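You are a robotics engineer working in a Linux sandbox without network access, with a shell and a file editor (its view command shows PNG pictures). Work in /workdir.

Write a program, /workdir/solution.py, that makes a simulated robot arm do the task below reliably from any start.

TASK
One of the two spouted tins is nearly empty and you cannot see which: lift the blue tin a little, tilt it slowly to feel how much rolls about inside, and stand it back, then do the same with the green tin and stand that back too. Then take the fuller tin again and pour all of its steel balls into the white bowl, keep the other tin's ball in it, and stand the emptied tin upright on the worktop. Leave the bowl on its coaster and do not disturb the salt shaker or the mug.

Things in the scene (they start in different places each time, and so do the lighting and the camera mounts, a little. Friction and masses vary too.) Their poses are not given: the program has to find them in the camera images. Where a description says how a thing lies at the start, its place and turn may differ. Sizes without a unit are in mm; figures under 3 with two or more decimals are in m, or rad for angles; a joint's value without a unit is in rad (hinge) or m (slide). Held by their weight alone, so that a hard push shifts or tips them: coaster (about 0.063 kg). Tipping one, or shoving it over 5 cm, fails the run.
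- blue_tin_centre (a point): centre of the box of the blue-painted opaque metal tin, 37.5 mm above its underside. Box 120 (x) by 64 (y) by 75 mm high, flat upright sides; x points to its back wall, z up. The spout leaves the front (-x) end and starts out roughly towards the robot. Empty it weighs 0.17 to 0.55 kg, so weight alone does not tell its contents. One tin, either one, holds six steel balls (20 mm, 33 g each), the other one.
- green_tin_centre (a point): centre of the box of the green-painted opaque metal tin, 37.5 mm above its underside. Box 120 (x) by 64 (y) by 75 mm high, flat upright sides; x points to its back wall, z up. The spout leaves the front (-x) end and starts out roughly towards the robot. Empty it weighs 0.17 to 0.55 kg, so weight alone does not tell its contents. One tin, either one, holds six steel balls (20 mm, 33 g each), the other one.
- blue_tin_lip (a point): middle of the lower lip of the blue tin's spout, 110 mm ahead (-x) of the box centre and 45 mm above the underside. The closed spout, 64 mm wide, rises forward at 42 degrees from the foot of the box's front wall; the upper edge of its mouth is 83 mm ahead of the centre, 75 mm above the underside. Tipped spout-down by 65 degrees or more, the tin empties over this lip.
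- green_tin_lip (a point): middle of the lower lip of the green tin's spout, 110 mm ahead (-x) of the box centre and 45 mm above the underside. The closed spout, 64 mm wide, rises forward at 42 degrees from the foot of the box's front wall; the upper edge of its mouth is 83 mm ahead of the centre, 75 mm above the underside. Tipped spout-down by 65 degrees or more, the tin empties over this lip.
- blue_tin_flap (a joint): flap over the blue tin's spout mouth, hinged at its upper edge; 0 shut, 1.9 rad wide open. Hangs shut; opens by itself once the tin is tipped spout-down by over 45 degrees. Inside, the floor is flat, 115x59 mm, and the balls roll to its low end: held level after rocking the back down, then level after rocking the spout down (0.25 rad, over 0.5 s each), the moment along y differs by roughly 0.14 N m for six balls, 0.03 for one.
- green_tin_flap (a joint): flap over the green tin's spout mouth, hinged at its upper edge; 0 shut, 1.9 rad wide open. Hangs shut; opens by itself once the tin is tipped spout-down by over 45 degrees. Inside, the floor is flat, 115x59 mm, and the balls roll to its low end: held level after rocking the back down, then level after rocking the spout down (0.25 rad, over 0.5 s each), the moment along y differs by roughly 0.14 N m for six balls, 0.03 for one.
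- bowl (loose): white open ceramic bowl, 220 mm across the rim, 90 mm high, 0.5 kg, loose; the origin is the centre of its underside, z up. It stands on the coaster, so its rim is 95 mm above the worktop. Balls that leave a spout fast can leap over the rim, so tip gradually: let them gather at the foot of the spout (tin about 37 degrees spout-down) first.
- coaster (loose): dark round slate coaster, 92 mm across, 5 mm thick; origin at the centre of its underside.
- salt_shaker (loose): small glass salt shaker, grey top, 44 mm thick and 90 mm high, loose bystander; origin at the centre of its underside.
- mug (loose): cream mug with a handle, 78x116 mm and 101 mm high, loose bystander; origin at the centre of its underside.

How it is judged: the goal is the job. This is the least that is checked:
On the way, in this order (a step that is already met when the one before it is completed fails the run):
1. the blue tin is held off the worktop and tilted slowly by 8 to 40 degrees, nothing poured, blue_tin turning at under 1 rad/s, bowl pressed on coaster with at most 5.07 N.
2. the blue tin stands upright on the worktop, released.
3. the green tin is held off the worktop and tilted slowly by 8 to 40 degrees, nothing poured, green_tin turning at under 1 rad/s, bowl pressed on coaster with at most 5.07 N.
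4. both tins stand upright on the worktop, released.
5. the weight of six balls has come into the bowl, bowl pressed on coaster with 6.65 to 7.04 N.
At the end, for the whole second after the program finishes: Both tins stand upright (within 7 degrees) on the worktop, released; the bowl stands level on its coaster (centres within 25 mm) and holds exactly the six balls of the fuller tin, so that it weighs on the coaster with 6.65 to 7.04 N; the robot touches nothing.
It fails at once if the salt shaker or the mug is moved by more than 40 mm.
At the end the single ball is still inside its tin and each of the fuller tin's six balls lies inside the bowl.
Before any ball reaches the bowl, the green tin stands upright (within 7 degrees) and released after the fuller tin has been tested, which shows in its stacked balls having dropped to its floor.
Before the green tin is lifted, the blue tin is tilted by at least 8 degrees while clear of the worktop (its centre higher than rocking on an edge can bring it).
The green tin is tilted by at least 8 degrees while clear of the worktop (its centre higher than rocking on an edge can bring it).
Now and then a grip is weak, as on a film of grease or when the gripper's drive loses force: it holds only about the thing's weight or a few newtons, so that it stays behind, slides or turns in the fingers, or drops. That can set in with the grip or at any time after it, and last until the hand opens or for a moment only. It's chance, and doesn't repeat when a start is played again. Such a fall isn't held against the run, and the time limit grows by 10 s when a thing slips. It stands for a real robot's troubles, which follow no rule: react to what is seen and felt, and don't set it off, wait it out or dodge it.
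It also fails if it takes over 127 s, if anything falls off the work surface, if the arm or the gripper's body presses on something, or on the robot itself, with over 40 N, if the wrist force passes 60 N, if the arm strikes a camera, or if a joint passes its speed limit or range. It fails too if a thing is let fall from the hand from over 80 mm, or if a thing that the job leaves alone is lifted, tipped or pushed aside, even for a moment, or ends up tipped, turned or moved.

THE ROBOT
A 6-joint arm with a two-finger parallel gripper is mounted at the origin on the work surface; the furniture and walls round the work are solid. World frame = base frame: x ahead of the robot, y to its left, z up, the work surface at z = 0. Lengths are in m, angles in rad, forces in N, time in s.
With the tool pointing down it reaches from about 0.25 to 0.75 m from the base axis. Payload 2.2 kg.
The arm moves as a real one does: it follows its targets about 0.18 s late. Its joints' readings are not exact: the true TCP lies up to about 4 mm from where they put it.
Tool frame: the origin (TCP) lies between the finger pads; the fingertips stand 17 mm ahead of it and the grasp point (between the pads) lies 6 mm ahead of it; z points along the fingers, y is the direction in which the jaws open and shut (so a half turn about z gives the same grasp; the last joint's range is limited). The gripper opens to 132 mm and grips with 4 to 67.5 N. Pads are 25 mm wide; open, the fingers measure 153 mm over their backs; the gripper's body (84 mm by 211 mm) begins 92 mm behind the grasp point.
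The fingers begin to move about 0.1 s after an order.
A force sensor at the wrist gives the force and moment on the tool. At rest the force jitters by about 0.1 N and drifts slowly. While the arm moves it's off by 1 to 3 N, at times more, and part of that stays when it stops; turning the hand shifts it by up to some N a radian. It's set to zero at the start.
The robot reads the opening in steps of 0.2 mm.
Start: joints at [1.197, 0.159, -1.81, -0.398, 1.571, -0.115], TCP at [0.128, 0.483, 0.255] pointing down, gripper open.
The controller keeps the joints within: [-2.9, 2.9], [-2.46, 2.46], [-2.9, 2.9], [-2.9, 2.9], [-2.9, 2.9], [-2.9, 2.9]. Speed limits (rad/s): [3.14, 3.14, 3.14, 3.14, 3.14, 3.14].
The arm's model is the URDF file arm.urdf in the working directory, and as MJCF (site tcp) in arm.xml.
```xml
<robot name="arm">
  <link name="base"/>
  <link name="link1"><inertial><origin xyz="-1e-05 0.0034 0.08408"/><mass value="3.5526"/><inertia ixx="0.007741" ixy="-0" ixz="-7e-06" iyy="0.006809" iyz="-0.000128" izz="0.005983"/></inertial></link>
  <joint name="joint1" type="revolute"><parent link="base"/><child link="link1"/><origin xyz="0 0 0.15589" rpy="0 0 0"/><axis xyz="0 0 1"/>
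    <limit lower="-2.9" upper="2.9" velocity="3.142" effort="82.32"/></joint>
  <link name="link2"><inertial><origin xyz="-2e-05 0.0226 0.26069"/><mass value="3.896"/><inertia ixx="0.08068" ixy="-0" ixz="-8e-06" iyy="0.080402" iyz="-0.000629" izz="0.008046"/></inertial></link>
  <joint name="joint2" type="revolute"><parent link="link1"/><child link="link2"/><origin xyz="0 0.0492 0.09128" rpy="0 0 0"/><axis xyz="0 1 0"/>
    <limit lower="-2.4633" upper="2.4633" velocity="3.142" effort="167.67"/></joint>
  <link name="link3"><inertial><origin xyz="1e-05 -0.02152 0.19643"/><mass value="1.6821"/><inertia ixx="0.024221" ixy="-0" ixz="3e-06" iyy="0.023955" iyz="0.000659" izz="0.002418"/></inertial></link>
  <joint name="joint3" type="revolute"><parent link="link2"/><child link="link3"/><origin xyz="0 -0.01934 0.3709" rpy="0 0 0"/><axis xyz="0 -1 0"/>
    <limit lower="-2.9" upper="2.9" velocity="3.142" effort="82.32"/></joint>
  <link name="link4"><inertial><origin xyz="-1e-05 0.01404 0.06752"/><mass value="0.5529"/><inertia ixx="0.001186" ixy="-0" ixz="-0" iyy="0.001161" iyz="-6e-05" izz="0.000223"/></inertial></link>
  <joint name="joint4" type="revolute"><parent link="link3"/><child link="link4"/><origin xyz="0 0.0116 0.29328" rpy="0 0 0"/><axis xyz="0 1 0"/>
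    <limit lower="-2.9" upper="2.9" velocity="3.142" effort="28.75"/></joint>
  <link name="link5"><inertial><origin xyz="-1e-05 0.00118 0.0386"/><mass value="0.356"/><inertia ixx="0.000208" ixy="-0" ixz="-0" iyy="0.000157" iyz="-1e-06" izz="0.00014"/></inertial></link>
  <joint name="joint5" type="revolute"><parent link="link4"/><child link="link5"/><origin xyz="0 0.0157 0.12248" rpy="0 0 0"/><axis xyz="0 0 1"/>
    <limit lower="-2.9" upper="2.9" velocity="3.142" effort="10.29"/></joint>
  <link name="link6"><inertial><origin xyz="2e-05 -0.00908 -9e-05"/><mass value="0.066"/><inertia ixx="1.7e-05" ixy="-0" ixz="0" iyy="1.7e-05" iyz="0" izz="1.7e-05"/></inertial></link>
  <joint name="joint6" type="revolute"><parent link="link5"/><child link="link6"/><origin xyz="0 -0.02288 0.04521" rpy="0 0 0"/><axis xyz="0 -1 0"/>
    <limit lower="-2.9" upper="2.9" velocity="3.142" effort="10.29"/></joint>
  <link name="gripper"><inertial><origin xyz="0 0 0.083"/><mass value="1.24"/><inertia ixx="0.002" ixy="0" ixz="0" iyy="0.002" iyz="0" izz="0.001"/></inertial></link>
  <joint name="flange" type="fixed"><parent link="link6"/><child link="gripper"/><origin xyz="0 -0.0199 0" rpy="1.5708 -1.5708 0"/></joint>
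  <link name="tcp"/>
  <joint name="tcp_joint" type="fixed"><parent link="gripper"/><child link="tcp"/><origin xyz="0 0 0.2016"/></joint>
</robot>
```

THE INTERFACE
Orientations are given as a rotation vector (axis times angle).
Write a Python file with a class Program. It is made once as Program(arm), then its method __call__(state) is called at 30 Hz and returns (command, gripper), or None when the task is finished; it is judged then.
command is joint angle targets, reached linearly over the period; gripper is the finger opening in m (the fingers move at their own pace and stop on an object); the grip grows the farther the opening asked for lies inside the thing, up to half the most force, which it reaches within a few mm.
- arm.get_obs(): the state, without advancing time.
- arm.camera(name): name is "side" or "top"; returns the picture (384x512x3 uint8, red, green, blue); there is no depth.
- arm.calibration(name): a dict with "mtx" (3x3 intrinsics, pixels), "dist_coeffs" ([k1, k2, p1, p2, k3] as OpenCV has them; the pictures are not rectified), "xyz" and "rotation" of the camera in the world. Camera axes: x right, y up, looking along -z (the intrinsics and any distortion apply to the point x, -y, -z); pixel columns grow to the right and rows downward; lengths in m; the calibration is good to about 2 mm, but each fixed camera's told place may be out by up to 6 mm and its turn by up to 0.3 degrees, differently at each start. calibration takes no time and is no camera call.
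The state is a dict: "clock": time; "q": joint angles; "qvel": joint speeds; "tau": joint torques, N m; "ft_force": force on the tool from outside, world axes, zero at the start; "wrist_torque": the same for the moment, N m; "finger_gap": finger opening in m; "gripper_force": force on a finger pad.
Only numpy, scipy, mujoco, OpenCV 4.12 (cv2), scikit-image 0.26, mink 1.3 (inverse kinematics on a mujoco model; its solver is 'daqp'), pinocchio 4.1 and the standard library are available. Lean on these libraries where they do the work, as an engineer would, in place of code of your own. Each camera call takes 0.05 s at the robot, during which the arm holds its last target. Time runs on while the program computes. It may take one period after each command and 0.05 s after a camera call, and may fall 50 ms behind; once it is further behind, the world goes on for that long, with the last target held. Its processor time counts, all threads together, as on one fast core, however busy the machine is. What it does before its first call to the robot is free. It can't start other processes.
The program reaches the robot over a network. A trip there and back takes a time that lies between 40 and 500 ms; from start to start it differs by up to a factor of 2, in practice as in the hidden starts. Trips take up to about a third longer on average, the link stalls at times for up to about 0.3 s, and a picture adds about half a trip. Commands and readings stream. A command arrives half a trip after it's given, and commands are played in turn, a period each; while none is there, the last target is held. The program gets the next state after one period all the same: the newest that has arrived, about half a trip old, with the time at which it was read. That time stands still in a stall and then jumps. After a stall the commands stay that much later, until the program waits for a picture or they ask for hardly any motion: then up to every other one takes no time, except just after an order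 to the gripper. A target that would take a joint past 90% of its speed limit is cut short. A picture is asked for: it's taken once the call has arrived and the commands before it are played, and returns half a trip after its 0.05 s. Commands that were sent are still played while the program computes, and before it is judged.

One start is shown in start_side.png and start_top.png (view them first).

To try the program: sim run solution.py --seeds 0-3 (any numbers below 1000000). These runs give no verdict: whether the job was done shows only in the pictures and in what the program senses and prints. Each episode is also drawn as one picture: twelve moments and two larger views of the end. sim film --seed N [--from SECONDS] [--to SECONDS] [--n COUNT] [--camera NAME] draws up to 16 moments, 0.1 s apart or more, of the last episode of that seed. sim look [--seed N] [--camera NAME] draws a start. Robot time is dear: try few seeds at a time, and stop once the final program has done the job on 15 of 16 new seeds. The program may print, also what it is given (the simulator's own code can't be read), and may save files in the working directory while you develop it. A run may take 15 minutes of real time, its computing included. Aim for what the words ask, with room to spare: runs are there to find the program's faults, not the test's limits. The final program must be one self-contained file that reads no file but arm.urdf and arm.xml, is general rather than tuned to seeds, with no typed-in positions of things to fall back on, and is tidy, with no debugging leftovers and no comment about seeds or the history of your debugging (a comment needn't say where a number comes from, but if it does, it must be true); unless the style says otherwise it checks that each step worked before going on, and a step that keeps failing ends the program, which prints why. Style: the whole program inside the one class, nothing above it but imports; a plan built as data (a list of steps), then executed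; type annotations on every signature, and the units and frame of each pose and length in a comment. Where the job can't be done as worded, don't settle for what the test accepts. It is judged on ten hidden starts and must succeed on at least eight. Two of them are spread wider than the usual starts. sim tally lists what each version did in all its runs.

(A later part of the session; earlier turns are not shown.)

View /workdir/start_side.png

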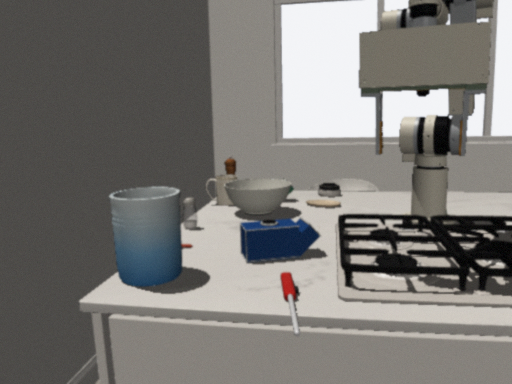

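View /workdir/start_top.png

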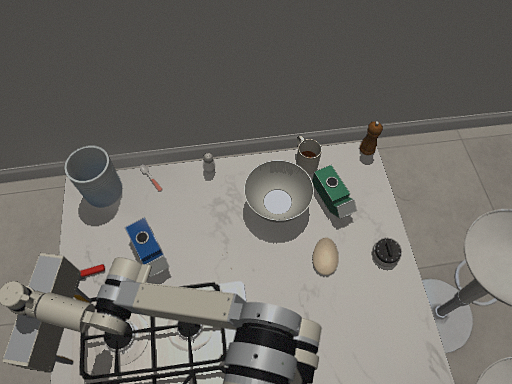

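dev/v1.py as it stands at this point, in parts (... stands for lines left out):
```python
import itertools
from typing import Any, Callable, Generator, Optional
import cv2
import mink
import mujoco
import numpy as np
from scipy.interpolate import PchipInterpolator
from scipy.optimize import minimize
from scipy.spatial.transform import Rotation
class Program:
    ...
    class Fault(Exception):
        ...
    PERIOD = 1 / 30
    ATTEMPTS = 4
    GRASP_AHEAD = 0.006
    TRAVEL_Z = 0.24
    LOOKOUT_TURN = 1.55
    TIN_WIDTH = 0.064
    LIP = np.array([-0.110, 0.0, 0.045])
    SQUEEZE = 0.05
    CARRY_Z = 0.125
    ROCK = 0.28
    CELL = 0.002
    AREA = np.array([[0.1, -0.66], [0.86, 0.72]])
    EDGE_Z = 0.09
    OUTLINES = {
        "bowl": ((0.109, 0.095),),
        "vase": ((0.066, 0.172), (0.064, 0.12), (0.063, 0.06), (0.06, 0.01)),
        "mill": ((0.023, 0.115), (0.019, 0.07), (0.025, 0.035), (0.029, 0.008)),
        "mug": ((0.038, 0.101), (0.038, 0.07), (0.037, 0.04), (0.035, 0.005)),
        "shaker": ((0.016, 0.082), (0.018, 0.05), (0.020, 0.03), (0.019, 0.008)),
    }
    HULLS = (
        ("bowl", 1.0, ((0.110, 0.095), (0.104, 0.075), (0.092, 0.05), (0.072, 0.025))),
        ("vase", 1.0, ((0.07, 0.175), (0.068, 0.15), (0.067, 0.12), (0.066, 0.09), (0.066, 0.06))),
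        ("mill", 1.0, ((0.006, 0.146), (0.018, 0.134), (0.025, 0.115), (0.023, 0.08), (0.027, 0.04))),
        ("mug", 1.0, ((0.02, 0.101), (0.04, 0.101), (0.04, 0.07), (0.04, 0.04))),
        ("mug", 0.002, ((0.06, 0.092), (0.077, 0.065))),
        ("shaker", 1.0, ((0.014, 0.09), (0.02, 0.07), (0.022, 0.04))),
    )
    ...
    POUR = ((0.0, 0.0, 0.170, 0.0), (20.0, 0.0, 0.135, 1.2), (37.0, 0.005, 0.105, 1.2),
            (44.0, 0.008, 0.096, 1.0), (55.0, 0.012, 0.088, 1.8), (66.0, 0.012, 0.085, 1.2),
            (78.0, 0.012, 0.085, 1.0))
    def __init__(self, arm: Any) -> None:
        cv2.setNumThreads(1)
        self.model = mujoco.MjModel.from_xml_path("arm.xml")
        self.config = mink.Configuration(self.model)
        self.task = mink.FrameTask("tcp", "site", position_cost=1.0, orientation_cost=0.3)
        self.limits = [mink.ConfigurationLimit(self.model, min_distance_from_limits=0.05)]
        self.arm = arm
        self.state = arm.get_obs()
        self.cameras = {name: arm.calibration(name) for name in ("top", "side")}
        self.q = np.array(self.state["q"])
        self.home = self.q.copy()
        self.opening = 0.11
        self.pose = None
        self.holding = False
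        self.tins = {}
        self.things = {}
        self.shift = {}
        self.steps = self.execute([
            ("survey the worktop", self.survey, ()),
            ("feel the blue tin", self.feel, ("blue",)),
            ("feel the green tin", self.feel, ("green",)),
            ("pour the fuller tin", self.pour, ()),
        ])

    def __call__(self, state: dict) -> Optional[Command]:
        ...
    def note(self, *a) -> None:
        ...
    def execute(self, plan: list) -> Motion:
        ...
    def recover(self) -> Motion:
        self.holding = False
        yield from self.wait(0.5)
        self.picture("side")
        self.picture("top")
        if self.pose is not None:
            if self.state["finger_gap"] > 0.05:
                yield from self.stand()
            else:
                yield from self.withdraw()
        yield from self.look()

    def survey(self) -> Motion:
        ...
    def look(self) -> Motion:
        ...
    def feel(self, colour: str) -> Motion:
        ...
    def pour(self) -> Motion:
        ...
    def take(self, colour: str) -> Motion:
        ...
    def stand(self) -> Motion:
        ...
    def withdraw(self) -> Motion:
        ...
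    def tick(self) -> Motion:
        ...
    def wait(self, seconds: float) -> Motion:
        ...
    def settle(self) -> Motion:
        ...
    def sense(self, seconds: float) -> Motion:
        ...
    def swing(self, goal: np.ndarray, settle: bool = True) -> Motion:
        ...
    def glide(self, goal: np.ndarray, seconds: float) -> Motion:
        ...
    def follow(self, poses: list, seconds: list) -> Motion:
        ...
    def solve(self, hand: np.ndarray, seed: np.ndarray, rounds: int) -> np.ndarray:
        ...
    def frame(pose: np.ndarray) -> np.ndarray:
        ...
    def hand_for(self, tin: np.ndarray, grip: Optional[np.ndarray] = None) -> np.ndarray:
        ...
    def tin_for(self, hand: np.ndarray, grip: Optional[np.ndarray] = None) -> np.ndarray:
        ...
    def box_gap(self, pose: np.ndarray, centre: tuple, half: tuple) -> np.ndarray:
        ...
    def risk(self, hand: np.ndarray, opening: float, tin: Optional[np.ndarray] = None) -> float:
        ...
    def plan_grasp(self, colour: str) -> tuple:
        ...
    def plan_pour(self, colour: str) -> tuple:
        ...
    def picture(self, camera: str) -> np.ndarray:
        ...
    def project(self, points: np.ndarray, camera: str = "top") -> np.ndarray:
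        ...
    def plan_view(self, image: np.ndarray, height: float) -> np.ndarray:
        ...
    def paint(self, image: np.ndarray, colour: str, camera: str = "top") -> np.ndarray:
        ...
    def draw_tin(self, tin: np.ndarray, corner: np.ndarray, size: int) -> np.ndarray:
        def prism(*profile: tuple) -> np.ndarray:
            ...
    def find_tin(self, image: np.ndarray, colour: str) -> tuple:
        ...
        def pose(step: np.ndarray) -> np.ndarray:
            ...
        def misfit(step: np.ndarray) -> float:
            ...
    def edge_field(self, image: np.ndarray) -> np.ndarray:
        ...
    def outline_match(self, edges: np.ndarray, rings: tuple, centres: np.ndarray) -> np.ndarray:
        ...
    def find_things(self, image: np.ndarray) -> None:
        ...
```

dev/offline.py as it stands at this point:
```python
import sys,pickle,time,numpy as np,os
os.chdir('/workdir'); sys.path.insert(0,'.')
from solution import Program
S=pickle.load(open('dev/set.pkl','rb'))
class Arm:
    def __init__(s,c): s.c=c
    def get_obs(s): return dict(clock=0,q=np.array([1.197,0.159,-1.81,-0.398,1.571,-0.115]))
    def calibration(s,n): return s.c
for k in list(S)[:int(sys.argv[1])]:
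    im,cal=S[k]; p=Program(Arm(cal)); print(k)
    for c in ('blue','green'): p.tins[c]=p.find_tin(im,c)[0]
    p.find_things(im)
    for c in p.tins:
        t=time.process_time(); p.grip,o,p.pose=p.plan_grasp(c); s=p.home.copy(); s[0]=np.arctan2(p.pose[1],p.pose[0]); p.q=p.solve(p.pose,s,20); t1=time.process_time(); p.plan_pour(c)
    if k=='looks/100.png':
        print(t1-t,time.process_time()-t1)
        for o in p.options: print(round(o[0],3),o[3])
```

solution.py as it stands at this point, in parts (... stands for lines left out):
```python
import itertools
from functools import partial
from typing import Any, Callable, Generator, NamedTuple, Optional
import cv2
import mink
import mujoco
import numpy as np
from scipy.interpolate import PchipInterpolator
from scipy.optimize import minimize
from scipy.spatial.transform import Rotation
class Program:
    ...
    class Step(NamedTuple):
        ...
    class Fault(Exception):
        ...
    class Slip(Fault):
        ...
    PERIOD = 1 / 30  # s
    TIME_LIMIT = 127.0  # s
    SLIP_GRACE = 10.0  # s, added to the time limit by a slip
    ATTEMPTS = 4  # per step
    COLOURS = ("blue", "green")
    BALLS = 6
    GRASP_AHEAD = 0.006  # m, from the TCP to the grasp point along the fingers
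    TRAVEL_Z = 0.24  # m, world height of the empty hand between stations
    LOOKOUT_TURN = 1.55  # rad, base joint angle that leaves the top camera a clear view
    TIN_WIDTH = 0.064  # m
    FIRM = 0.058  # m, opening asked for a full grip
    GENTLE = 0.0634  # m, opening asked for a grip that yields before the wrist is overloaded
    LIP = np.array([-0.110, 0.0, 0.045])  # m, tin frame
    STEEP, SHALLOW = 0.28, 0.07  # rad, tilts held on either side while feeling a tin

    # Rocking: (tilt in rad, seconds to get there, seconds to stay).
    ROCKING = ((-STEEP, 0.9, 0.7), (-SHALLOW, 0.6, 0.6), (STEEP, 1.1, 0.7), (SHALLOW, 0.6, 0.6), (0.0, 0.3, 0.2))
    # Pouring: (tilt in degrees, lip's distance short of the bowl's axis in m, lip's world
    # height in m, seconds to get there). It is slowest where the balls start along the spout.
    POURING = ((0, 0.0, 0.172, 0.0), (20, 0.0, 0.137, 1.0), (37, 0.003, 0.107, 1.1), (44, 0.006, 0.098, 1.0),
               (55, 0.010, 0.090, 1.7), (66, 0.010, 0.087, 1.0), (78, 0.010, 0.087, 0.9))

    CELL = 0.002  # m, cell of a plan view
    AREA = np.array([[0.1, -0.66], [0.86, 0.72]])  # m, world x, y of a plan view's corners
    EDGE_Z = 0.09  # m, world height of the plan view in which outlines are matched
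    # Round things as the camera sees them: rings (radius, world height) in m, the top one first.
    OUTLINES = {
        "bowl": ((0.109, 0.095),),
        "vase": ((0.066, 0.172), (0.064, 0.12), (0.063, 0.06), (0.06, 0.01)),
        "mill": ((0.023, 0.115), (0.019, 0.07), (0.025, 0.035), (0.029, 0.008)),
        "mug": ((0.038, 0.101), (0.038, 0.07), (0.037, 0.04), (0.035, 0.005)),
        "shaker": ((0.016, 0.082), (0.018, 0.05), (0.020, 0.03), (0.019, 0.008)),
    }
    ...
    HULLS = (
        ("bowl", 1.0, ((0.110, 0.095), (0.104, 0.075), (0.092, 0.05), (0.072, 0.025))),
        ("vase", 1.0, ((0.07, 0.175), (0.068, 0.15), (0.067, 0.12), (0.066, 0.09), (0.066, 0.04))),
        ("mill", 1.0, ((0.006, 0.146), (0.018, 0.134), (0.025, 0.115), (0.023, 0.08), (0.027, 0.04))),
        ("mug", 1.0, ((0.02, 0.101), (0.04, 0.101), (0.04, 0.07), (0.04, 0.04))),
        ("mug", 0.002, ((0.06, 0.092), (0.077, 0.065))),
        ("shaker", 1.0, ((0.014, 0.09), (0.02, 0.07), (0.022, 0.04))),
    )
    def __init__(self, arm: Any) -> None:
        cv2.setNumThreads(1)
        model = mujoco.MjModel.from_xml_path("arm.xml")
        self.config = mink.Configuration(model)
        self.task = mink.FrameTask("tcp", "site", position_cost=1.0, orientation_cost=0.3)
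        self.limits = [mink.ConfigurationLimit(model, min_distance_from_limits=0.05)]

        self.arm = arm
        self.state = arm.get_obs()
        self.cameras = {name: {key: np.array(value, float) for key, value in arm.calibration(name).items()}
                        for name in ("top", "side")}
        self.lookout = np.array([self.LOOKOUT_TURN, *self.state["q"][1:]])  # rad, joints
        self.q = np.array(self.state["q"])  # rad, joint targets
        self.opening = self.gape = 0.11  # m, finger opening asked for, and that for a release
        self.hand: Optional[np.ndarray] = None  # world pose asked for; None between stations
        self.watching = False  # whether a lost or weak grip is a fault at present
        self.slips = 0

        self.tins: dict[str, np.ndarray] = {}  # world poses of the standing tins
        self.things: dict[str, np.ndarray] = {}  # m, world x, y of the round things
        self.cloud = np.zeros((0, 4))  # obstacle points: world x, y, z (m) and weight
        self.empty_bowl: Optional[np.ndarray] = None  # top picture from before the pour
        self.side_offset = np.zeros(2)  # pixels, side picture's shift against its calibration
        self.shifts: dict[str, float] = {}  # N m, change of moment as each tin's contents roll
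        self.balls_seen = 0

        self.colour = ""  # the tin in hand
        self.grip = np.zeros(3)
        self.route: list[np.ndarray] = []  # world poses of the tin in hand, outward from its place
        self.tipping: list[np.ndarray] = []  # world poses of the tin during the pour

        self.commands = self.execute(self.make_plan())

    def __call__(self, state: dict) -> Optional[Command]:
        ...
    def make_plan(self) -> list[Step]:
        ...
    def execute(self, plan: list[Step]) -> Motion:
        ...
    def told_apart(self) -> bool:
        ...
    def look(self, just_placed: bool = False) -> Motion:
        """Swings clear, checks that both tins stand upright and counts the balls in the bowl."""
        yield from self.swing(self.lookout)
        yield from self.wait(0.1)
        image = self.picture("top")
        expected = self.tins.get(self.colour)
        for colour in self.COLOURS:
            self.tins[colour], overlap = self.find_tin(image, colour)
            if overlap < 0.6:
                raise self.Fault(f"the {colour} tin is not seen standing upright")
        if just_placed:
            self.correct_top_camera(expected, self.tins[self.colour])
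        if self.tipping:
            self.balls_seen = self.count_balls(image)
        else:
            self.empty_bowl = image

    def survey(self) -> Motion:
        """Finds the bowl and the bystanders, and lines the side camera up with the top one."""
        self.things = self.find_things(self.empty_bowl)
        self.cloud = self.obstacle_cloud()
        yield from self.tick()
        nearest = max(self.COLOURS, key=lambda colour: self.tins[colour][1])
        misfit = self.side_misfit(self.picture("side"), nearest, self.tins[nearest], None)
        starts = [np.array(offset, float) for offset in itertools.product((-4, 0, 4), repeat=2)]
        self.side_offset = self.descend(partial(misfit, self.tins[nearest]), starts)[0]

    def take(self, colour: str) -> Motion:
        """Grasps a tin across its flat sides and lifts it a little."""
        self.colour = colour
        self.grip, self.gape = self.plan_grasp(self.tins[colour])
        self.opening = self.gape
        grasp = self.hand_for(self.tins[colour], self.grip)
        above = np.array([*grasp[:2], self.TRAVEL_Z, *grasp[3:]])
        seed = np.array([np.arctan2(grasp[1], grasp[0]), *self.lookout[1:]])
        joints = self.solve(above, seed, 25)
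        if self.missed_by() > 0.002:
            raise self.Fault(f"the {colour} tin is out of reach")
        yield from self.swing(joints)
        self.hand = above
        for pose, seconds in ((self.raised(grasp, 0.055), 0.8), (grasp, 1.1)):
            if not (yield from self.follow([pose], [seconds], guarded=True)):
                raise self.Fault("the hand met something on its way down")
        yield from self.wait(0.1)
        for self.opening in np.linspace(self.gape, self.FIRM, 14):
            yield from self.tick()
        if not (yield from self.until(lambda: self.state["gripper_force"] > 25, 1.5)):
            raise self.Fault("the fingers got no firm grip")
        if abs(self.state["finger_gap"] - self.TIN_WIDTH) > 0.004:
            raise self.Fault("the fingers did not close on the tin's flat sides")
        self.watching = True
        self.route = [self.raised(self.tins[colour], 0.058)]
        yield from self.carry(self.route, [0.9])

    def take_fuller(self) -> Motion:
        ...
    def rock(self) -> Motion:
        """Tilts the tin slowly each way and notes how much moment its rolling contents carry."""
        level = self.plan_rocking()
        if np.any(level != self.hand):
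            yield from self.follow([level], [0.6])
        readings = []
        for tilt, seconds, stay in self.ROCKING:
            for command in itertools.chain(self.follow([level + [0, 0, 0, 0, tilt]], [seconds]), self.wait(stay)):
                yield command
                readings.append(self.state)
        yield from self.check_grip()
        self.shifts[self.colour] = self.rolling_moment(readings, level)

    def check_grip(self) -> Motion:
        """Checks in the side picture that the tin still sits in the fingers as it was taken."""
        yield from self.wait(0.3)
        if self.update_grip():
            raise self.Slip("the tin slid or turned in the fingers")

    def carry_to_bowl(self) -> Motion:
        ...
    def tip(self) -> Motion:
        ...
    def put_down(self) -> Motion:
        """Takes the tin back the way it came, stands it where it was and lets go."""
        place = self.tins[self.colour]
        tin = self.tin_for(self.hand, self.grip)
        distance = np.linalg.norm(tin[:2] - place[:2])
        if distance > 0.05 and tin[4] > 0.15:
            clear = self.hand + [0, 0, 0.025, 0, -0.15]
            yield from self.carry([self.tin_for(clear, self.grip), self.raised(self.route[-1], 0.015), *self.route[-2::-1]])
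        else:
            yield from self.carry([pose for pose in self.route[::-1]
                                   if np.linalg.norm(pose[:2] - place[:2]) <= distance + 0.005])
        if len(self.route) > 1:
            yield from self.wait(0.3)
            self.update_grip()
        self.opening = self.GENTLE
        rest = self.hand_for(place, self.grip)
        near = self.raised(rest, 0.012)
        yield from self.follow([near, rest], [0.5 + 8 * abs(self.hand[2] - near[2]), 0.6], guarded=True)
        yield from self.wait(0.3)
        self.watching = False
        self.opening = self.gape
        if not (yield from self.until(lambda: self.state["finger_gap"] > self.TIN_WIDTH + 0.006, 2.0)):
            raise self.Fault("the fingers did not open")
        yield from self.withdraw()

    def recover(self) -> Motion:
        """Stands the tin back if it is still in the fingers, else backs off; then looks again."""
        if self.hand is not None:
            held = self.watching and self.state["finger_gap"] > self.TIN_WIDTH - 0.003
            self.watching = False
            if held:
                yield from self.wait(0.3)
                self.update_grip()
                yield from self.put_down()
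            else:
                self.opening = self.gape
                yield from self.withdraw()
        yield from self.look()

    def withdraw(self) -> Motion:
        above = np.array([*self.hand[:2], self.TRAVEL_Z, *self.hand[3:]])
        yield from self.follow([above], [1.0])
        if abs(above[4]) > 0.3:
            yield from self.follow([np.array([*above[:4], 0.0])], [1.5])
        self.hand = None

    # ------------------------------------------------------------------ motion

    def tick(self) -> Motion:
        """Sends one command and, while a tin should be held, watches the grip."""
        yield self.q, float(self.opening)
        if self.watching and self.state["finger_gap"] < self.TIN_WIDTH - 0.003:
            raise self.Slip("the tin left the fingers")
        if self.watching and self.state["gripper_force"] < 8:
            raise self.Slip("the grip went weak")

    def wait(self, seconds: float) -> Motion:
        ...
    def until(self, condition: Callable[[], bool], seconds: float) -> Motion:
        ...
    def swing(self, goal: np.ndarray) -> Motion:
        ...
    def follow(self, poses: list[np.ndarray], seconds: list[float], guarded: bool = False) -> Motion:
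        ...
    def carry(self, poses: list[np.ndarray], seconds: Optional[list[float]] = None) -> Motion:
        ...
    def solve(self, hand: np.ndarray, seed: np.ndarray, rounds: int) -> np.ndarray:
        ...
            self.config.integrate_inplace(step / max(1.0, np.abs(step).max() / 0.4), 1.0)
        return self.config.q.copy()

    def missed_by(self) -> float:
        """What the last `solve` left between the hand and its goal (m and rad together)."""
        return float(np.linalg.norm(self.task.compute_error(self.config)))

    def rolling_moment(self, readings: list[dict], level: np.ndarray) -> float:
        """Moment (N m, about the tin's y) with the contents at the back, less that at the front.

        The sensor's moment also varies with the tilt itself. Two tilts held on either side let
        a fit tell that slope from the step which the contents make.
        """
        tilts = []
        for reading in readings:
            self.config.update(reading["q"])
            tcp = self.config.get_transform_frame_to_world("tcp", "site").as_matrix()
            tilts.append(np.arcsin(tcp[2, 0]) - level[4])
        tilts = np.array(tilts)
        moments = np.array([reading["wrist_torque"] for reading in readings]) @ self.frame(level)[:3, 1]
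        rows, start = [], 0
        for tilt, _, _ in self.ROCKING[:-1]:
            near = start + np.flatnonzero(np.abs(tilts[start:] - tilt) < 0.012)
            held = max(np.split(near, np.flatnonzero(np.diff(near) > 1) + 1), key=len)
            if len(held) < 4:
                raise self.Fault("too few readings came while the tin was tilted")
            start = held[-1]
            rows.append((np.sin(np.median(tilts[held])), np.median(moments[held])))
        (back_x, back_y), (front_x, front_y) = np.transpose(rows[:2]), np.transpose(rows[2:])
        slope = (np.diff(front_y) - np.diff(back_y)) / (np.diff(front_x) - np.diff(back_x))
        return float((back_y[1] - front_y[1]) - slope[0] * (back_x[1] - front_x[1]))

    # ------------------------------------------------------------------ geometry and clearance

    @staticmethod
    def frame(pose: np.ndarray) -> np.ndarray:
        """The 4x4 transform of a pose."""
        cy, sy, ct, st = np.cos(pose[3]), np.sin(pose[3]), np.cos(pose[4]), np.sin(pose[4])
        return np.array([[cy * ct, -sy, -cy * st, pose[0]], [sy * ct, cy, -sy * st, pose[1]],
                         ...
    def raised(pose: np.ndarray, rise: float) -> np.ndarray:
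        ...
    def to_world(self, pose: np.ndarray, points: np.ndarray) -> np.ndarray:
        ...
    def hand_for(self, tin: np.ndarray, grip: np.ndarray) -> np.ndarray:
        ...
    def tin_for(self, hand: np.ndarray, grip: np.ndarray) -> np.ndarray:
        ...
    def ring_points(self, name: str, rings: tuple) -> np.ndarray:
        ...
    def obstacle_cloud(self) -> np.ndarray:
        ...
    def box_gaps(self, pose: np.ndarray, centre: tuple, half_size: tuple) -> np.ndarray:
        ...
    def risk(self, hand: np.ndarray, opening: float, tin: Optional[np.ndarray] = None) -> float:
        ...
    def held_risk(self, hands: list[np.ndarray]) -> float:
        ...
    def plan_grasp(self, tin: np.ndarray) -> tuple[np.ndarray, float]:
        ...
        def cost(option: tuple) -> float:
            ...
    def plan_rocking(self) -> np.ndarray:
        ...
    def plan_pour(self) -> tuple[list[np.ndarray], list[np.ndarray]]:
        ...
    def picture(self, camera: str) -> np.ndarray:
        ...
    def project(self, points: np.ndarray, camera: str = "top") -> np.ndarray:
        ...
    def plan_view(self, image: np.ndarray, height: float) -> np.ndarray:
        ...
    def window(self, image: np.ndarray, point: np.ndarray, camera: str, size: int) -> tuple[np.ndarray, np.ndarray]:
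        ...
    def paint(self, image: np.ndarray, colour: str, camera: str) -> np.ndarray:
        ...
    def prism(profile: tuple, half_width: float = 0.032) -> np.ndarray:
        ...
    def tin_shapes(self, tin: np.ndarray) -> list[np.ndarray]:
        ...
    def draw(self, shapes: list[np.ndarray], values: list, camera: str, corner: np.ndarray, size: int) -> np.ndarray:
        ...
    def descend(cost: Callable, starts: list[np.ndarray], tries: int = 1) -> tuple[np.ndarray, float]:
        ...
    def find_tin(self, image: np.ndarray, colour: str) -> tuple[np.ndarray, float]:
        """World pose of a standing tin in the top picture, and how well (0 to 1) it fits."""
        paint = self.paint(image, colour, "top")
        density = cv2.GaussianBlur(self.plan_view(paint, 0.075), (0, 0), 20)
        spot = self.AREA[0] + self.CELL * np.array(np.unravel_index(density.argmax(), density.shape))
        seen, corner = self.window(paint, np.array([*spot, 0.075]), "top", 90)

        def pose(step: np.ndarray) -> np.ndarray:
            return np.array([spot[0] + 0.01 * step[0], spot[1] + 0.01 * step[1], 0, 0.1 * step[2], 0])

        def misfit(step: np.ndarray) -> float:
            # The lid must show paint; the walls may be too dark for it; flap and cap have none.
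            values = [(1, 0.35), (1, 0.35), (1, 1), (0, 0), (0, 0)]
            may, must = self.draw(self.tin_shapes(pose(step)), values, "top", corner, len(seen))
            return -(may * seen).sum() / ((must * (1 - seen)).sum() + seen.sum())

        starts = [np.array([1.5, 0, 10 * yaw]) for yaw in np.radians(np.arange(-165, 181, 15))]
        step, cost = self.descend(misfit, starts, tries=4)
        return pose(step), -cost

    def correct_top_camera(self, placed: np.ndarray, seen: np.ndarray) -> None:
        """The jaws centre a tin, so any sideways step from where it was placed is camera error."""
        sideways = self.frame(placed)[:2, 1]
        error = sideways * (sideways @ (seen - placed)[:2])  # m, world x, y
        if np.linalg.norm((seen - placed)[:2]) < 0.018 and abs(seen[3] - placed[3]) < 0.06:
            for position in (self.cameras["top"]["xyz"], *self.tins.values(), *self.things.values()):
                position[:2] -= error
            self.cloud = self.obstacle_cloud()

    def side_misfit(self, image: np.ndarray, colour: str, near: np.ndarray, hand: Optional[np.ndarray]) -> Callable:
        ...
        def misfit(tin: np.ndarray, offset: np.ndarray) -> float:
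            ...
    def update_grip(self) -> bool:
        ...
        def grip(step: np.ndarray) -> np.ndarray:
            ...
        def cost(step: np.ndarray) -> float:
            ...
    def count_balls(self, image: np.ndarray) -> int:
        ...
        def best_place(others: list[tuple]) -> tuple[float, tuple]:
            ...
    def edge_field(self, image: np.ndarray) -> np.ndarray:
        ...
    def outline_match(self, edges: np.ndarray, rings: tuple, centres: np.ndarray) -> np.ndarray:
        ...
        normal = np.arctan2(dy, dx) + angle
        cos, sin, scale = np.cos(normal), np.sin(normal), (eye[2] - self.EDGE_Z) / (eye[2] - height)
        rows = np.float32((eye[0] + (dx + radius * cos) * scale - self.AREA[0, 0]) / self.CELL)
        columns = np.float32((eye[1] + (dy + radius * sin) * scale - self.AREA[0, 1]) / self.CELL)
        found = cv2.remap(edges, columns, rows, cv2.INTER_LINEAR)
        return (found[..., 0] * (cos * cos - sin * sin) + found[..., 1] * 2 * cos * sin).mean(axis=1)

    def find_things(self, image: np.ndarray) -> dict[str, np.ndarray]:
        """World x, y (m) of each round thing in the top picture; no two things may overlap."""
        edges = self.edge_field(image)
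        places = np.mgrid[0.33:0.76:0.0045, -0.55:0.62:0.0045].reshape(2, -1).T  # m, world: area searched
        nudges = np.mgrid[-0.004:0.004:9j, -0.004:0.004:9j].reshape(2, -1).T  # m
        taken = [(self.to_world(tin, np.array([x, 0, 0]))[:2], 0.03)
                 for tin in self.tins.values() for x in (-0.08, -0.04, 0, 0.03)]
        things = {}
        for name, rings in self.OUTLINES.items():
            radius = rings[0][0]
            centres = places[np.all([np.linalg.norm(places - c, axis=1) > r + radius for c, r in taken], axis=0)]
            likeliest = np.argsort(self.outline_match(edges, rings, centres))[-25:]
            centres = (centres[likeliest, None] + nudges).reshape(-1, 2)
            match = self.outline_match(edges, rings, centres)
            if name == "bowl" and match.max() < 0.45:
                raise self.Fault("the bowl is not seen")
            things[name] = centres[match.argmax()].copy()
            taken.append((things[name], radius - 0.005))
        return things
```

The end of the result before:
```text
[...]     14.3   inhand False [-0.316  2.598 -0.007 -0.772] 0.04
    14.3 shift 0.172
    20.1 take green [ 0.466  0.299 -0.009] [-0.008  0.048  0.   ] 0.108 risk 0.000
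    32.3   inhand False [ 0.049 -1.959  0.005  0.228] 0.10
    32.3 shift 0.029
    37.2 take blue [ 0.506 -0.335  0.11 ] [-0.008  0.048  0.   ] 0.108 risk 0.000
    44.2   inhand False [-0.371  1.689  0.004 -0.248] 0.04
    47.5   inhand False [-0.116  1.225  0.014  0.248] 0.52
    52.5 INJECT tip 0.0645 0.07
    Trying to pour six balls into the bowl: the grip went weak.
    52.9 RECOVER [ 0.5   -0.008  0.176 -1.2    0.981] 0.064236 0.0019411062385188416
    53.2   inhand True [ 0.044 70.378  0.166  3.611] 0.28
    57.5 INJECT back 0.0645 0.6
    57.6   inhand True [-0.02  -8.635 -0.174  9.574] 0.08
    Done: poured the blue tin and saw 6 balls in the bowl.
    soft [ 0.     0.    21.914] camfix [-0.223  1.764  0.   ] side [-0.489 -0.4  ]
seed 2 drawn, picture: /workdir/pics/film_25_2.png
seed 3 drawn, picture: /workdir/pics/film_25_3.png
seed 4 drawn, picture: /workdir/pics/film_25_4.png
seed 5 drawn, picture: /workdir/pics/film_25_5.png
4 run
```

```bash
cd /workdir; python3 -c "
import cv2,numpy as np
cv2.imwrite('dev/a.png',np.vstack([cv2.imread(f'pics/film_25_{s}.png')[675:] for s in (2,3,4,5)]))"; sim film --seed 4 --from 50 --to 56 --n 12; sim film --seed 3 --from 47 --to 54 --n 12;  sim film --seed 5 --from 52 --to 60 --n 12
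```

View /workdir/dev/a.png

```text
picture: /workdir/pics/part_0_4.png
picture: /workdir/pics/part_1_3.png
picture: /workdir/pics/part_2_5.png
```

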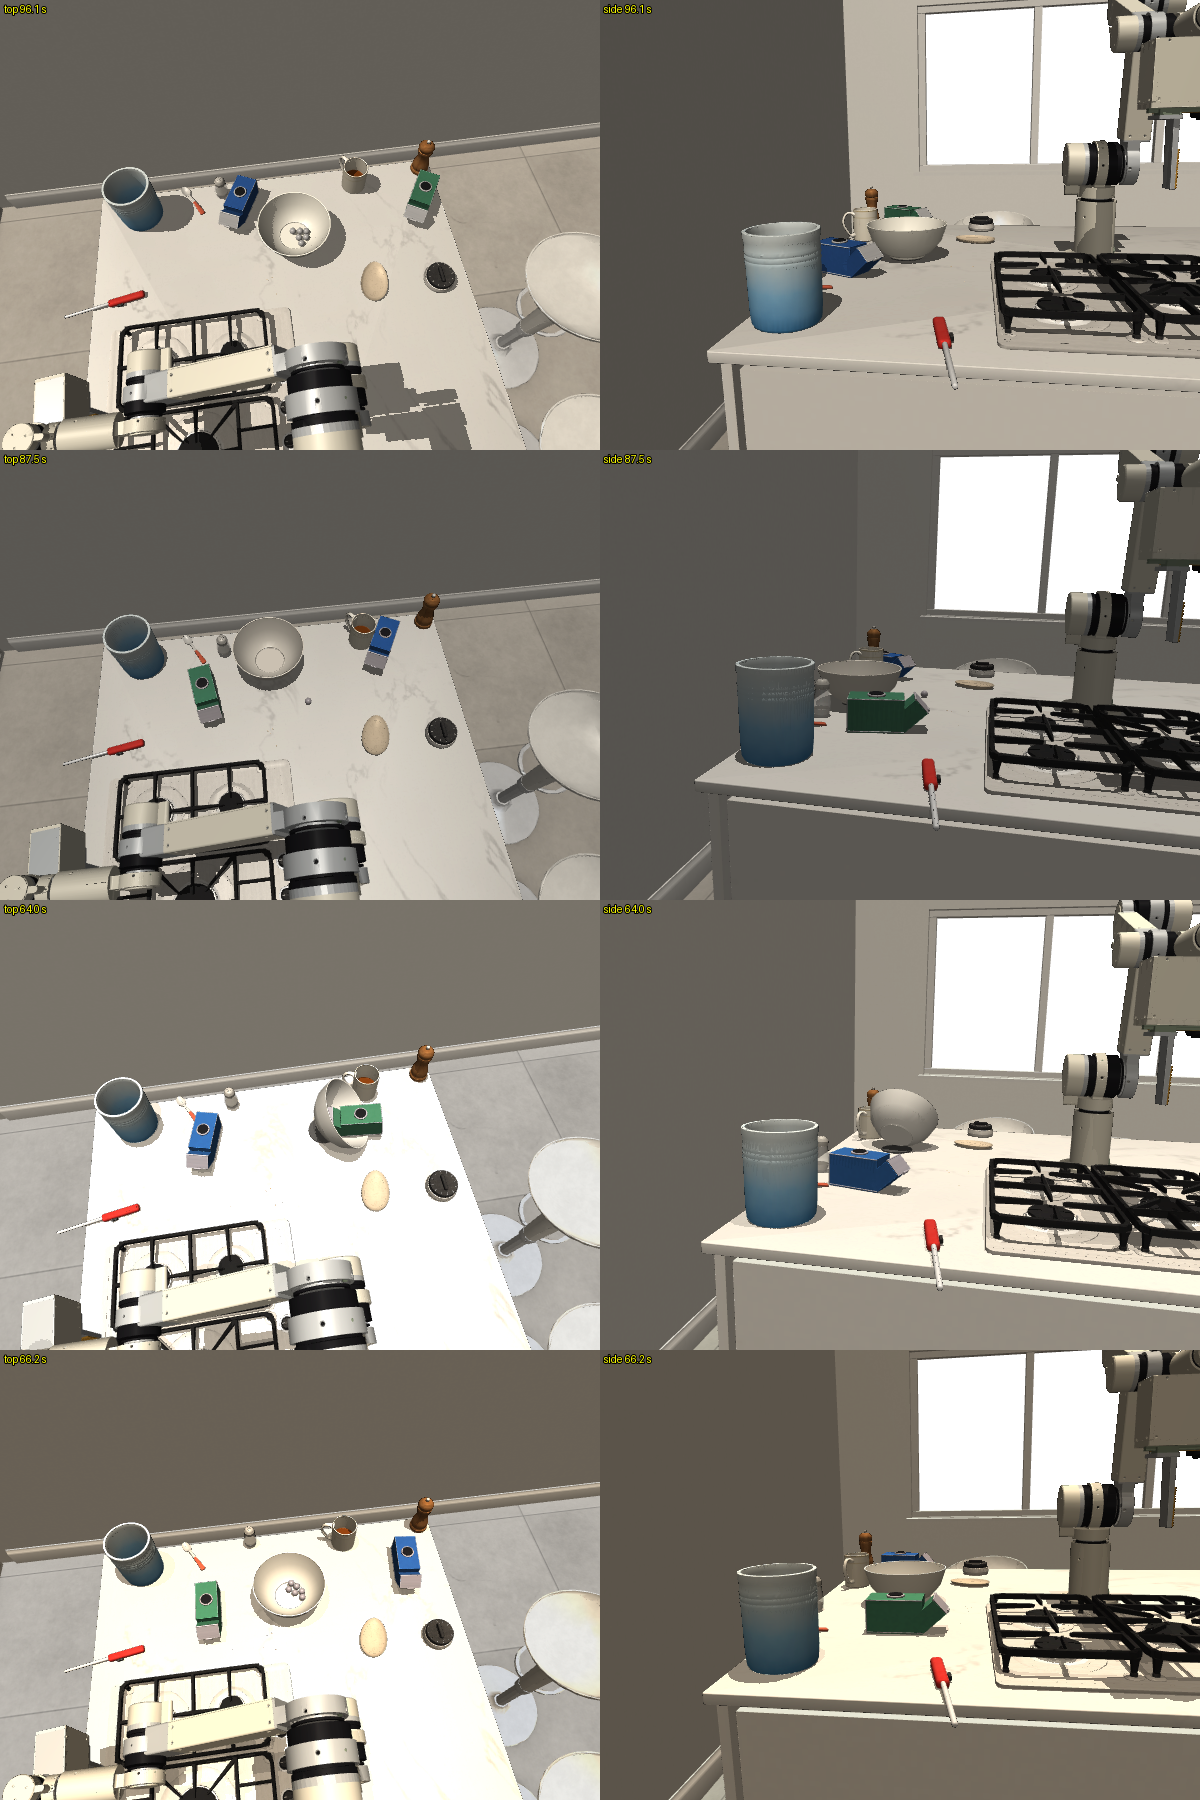

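```bash
cd /workdir; python3 - <<'E'
s=open('solution.py').read()
def rep(a,b):
    global s
    assert s.count(a)==1,(s.count(a),a); s=s.replace(a,b)
def between(a,b,new):
    global s
    i=s.index(a); j=s.index(b,i); s=s[:i]+new+s[j:]
rep('''        self.watching = False  # whether a lost or weak grip is a fault at present
''','''        self.holding = False  # whether a tin should be in the fingers
        self.weak = False  # whether the last reading showed hardly any grip force
        self.readings: list[dict] = []  # states since the rocking of a tin began
''')
between("    def recover(","    def withdraw",'''    def recover(self) -> Motion:
        """Stands the tin back if it is still in the fingers, else backs off; then looks again."""
        while self.holding:
            self.holding, self.opening = False, self.FIRM
            yield from self.follow([self.raised(self.hand, 0.02)], [0.4])
            if (yield from self.until(self.fingers_empty, 0.8)):
                break
            self.holding = True
            try:
                if abs(self.hand[4]) < 0.6:  # tipped further, the gripper hides the tin
                    self.update_grip()
                yield from self.put_down()
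            except self.Slip as slip:
                print(f"Standing the {self.colour} tin back: {slip}.")
        if self.hand is not None:
            self.opening = self.gape
            yield from self.wait(0.4)
            yield from self.withdraw()
        yield from self.look()

''')
between('''        if self.watching and self.state["finger_gap"]''',"    def wait",'''        self.readings.append(self.state)
        was_weak, self.weak = self.weak, self.state["gripper_force"] < 8
        if self.holding and self.fingers_empty():
            raise self.Slip("the tin left the fingers")
        if self.holding and self.weak and not was_weak:
            raise self.Slip("the grip went weak")

    def fingers_empty(self) -> bool:
        return self.state["finger_gap"] < self.TIN_WIDTH - 0.003

''')
s=s.replace("self.watching","self.holding")
rep("        self.opening = self.GENTLE\n","        self.opening = self.FIRM if self.weak else self.GENTLE\n")
between("        readings = []\n        for tilt, seconds","    def check_grip",'''        self.readings = []
        for tilt, seconds, stay in self.ROCKING:
            yield from self.follow([level + [0, 0, 0, 0, tilt]], [seconds])
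            yield from self.wait(stay)
        yield from self.follow([level], [0.3])
        yield from self.until(lambda: abs(self.measured_tilt(self.state) - level[4]) < 0.03, 1.5)
        yield from self.check_grip()
        self.shifts[self.colour] = self.rolling_moment(level)

''')
rep("(SHALLOW, 0.6, 0.6), (0.0, 0.3, 0.2))","(SHALLOW, 0.6, 0.6))")
between("    def rolling_moment","    # ------------------------------------------------------------------ geometry",'''    def measured_tilt(self, state: dict) -> float:
        """The hand's tilt (rad) according to the joint readings."""
        self.config.update(state["q"])
        return float(np.arcsin(self.config.get_transform_frame_to_world("tcp", "site").as_matrix()[2, 0]))

    def rolling_moment(self, level: np.ndarray) -> float:
        """Moment (N m, about the tin's y) with the contents at the back, less that at the front.

        The sensor's moment also varies with the tilt itself. Two tilts held on either side give
        that slope, which leaves the step that the contents make.
        """
        tilts = np.array([self.measured_tilt(state) for state in self.readings]) - level[4]
        moments = np.array([state["wrist_torque"] for state in self.readings]) @ self.frame(level)[:3, 1]
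        holds, start = [], 0
        for tilt, _, _ in self.ROCKING:
            near = start + np.flatnonzero(np.abs(tilts[start:] - tilt) < 0.012)
            held = max(np.split(near, np.flatnonzero(np.diff(near) > 1) + 1), key=len)
            if len(held) < 4:
                raise self.Fault("too few readings came while the tin was tilted")
            start = held[-1]
            holds.append((np.sin(np.median(tilts[held])), np.median(moments[held])))
        steep_back, back, steep_front, front = np.array(holds)
        run, rise = (steep_front - front) + (back - steep_back)
        return float(back[1] - front[1] + rise / run * (front[0] - back[0]))

''')
rep('''        if just_placed:
''','''        if self.things:
            self.things["bowl"] = self.best_outline(self.edge_field(image), "bowl", self.things["bowl"] + self.NEARBY)
        if just_placed:
''')
rep("checks that both tins stand upright and counts the balls in the bowl","checks that the tins and the bowl stand as they should, and counts the balls")
rep('''    # Round things as the camera''','''    NEARBY = np.mgrid[-0.02:0.02:11j, -0.02:0.02:11j].reshape(2, -1).T  # m, world x, y offsets
    # Round things as the camera''')
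between("    def find_things","XXXX" if 0 else "        return things\n",'''    def best_outline(self, edges: np.ndarray, name: str, centres: np.ndarray) -> np.ndarray:
        """World x, y (m) where a round thing fits best, at or near one of the given centres."""
        likeliest = np.argsort(self.outline_match(edges, self.OUTLINES[name], centres))[-25:]
        centres = (centres[likeliest, None] + self.NEARBY / 5).reshape(-1, 2)
        match = self.outline_match(edges, self.OUTLINES[name], centres)
        if name == "bowl" and match.max() < 0.45:
            raise self.Fault("the bowl is not seen standing in its place")
        return centres[match.argmax()].copy()

    def find_things(self, image: np.ndarray) -> dict[str, np.ndarray]:
        """World x, y (m) of each round thing in the top picture; no two things may overlap."""
        edges = self.edge_field(image)
        places = np.mgrid[0.33:0.76:0.0045, -0.55:0.62:0.0045].reshape(2, -1).T  # m, world: area searched
        taken = [(self.to_world(tin, np.array([x, 0, 0]))[:2], 0.03)
                 for tin in self.tins.values() for x in (-0.08, -0.04, 0, 0.03)]
        things = {}
        for name, rings in self.OUTLINES.items():
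            radius = rings[0][0]
            free = np.all([np.linalg.norm(places - centre, axis=1) > size + radius for centre, size in taken], axis=0)
            things[name] = self.best_outline(edges, name, places[free])
            taken.append((things[name], radius - 0.005))
''')
rep('''                position[:2] -= error
            self.cloud = self.obstacle_cloud()
''','''                position[:2] -= error
''')
rep('''        self.cloud = self.obstacle_cloud()
        yield from self.tick()''','''        yield from self.tick()''')
rep('''        self.colour = colour
''','''        self.colour, self.cloud = colour, self.obstacle_cloud()
''')
rep('''        above = np.array([*grasp[:2]''','''        if self.risk(grasp, self.gape) > 0.6:
            raise self.Fault(f"there is no room for the hand at the {colour} tin")
        above = np.array([*grasp[:2]''')
rep('''        return pose(step), -cost
''','''        cap = self.window(paint, self.to_world(pose(step), np.array([0, 0, 0.077])), "top", 5)[0]
        return pose(step), -cost if cap.mean() < 0.7 else 0.0
''')
rep("and how well (0 to 1) it fits.","and its fit (0 to 1; 0 with no cap on top).")
open('solution.py','w').write(s)
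E
cat > dev/offline.py <<'E'
import sys,pickle,time,numpy as np,os
os.chdir('/workdir'); sys.path.insert(0,'.')
from solution import Program
np.set_printoptions(precision=3,suppress=True,linewidth=200)
S=pickle.load(open('dev/set.pkl','rb'))
class Arm:
    def __init__(s,c): s.c=c
    def get_obs(s): return dict(clock=0,q=np.array([1.197,0.159,-1.81,-0.398,1.571,-0.115]),gripper_force=30,finger_gap=0.064,ft_force=np.zeros(3))
    def calibration(s,n): return s.c
for k in list(S)[int(sys.argv[1])::4]:
    im,cal=S[k]; p=Program(Arm(cal)); caps=[]
    for c in p.COLOURS:
        p.tins[c],f=p.find_tin(im,c); caps+=[f,p.window(p.paint(im,c,'top'),p.tins[c][:3]+[0,0,.077],'top',5)[0].mean()]
    p.things=p.find_things(im); p.update_grip=lambda:False; p.rolling_moment=lambda l:0
    for c in p.COLOURS:
        p.q=p.lookout.copy(); out=[]; Q=[]; minz=1
        for act in (lambda:p.take(c),p.rock,p.carry_to_bowl,p.tip,p.put_down):
            r=0
            for i,cmd in enumerate(act()):
                Q.append(cmd[0]); p.state['finger_gap']=max(.064,p.opening)
                if i%3: continue
                if p.hand is None: p.config.update(p.q); minz=min(minz,p.config.get_transform_frame_to_world('tcp','site').translation()[2])
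                else: r=max(r,p.held_risk([p.hand]) if p.holding else p.risk(p.hand,p.gape))
            out.append(r)
        Q=np.array(Q); print(k,c,*np.round(out,3),round(minz,3),np.abs(np.diff(Q,axis=0)).max().round(3)*30,np.abs(Q).max().round(2),*np.round(caps,2),'|',p.grip,p.gape,np.degrees(p.tipping[0][3]).round())
E
for i in 0 1 2 3; do OMP_NUM_THREADS=1 python3 dev/offline.py $i > dev/off$i.txt 2>&1 & done; wait; cat dev/off?.txt > dev/off.txt; wc -l dev/off.txt; grep -A12 Trace dev/off.txt | head -30; for c in 3 4 5 6 7 9 10 12 14; do echo col $c; sort -g -r -k$c dev/off.txt | head -3; done; for c in 8 11 13; do echo col $c; sort -g -k$c dev/off.txt | head -1; done
```

```text
258 dev/off.txt
col 3
looks/190.png blue 0.272 0.035 0.007 1.033 0.945 0.246 15.18 2.42 0.83 0.0 0.84 0.0 | [-0.032  0.048  0.24 ] 0.084 -70.0
looks/129.png green 0.161 0.022 0.007 0.006 0.161 0.246 1.41 1.88 0.92 0.14 0.87 0.08 | [-0.008  0.048  0.   ] 0.084 -69.0
looks/136.png blue 0.156 0.02 0.008 1.027 0.948 0.246 2.6399999999999997 2.77 0.88 0.02 0.93 0.0 | [-0.032  0.048  0.24 ] 0.084 -66.0
col 4
looks/190.png blue 0.272 0.035 0.007 1.033 0.945 0.246 15.18 2.42 0.83 0.0 0.84 0.0 | [-0.032  0.048  0.24 ] 0.084 -70.0
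looks/113.png green 0.146 0.024 0.008 0.006 0.146 0.246 1.68 2.15 0.91 0.0 0.86 0.0 | [0.004 0.048 0.   ] 0.084 -88.0
looks/129.png green 0.161 0.022 0.007 0.006 0.161 0.246 1.41 1.88 0.92 0.14 0.87 0.08 | [-0.008  0.048  0.   ] 0.084 -69.0
col 5
looks/155.png green 0.074 0.013 0.011 0.006 0.074 0.246 1.65 2.04 0.92 0.01 0.88 0.0 | [-0.032  0.048  0.   ] 0.084 -71.0
looks/136.png blue 0.156 0.02 0.008 1.027 0.948 0.246 2.6399999999999997 2.77 0.88 0.02 0.93 0.0 | [-0.032  0.048  0.24 ] 0.084 -66.0
looks/113.png green 0.146 0.024 0.008 0.006 0.146 0.246 1.68 2.15 0.91 0.0 0.86 0.0 | [0.004 0.048 0.   ] 0.084 -88.0
col 6
looks/190.png blue 0.272 0.035 0.007 1.033 0.945 0.246 15.18 2.42 0.83 0.0 0.84 0.0 | [-0.032  0.048  0.24 ] 0.084 -70.0
looks/136.png blue 0.156 0.02 0.008 1.027 0.948 0.246 2.6399999999999997 2.77 0.88 0.02 0.93 0.0 | [-0.032  0.048  0.24 ] 0.084 -66.0
looks/177.png blue 0.025 0.002 0.006 0.076 0.069 0.246 24.0 2.85 0.93 0.23 0.91 0.0 | [-0.02   0.054  0.24 ] 0.108 -64.0
col 7
looks/136.png blue 0.156 0.02 0.008 1.027 0.948 0.246 2.6399999999999997 2.77 0.88 0.02 0.93 0.0 | [-0.032  0.048  0.24 ] 0.084 -66.0
looks/190.png blue 0.272 0.035 0.007 1.033 0.945 0.246 15.18 2.42 0.83 0.0 0.84 0.0 | [-0.032  0.048  0.24 ] 0.084 -70.0
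looks/129.png green 0.161 0.022 0.007 0.006 0.161 0.246 1.41 1.88 0.92 0.14 0.87 0.08 | [-0.008  0.048  0.   ] 0.084 -69.0
col 9
looks/177.png blue 0.025 0.002 0.006 0.076 0.069 0.246 24.0 2.85 0.93 0.23 0.91 0.0 | [-0.02   0.054  0.24 ] 0.108 -64.0
looks/115.png blue 0.013 0.0 0.002 0.076 0.069 0.246 19.53 2.37 0.92 0.1 0.88 0.0 | [-0.02   0.054  0.24 ] 0.108 -81.0
looks/190.png blue 0.272 0.035 0.007 1.033 0.945 0.246 15.18 2.42 0.83 0.0 0.84 0.0 | [-0.032  0.048  0.24 ] 0.084 -70.0
col 10
looks/177.png blue 0.025 0.002 0.006 0.076 0.069 0.246 24.0 2.85 0.93 0.23 0.91 0.0 | [-0.02   0.054  0.24 ] 0.108 -64.0
looks/160.png green 0.0 0.0 0.002 0.006 0.001 0.246 1.6199999999999999 2.85 0.88 0.0 0.85 0.05 | [-0.008  0.048  0.   ] 0.108 93.0
looks/159.png green 0.0 0.0 0.002 0.006 0.001 0.246 1.5 2.85 0.92 0.13 0.89 0.0 | [-0.008  0.048  0.   ] 0.108 90.0
col 12
looks/211.png green 0.0 0.0 0.002 0.006 0.001 0.246 1.68 2.31 0.9 0.35 0.89 0.0 | [-0.008  0.048  0.   ] 0.108 -65.0
looks/211.png blue 0.001 0.0 0.002 0.006 0.002 0.246 1.38 2.78 0.9 0.35 0.89 0.0 | [-0.008  0.048  0.   ] 0.108 100.0
looks/205.png green 0.0 0.0 0.002 0.006 0.001 0.246 1.71 2.3 0.9 0.34 0.88 0.08 | [-0.008  0.048  0.   ] 0.108 -78.0
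col 14
looks/207.png green 0.0 0.0 0.002 0.006 0.0 0.246 1.68 2.34 0.92 0.09 0.85 0.14 | [-0.008  0.048  0.   ] 0.108 -73.0
looks/207.png blue 0.0 0.0 0.002 0.006 0.002 0.246 1.41 2.79 0.92 0.09 0.85 0.14 | [-0.008  0.048  0.   ] 0.108 92.0
looks/111.png green 0.0 0.0 0.006 0.006 0.006 0.246 1.65 2.24 0.85 0.25 0.9 0.12 | [-0.008  0.048  0.   ] 0.108 -67.0
col 8
cap0 blue 0.03 0.0 0.002 0.006 0.03 0.246 1.47 2.18 0.92 0.07 0.89 0.03 | [-0.02   0.048  0.   ] 0.098 -71.0
col 11
looks/192.png blue 0.001 0.004 0.002 0.006 0.002 0.246 1.2899999999999998 2.17 0.79 0.18 0.89 0.07 | [-0.008  0.048  0.   ] 0.108 -67.0
col 13
looks/125.png blue 0.001 0.001 0.002 0.006 0.002 0.246 1.41 2.19 0.84 0.0 0.75 0.0 | [-0.008  0.048  0.   ] 0.108 -85.0
```

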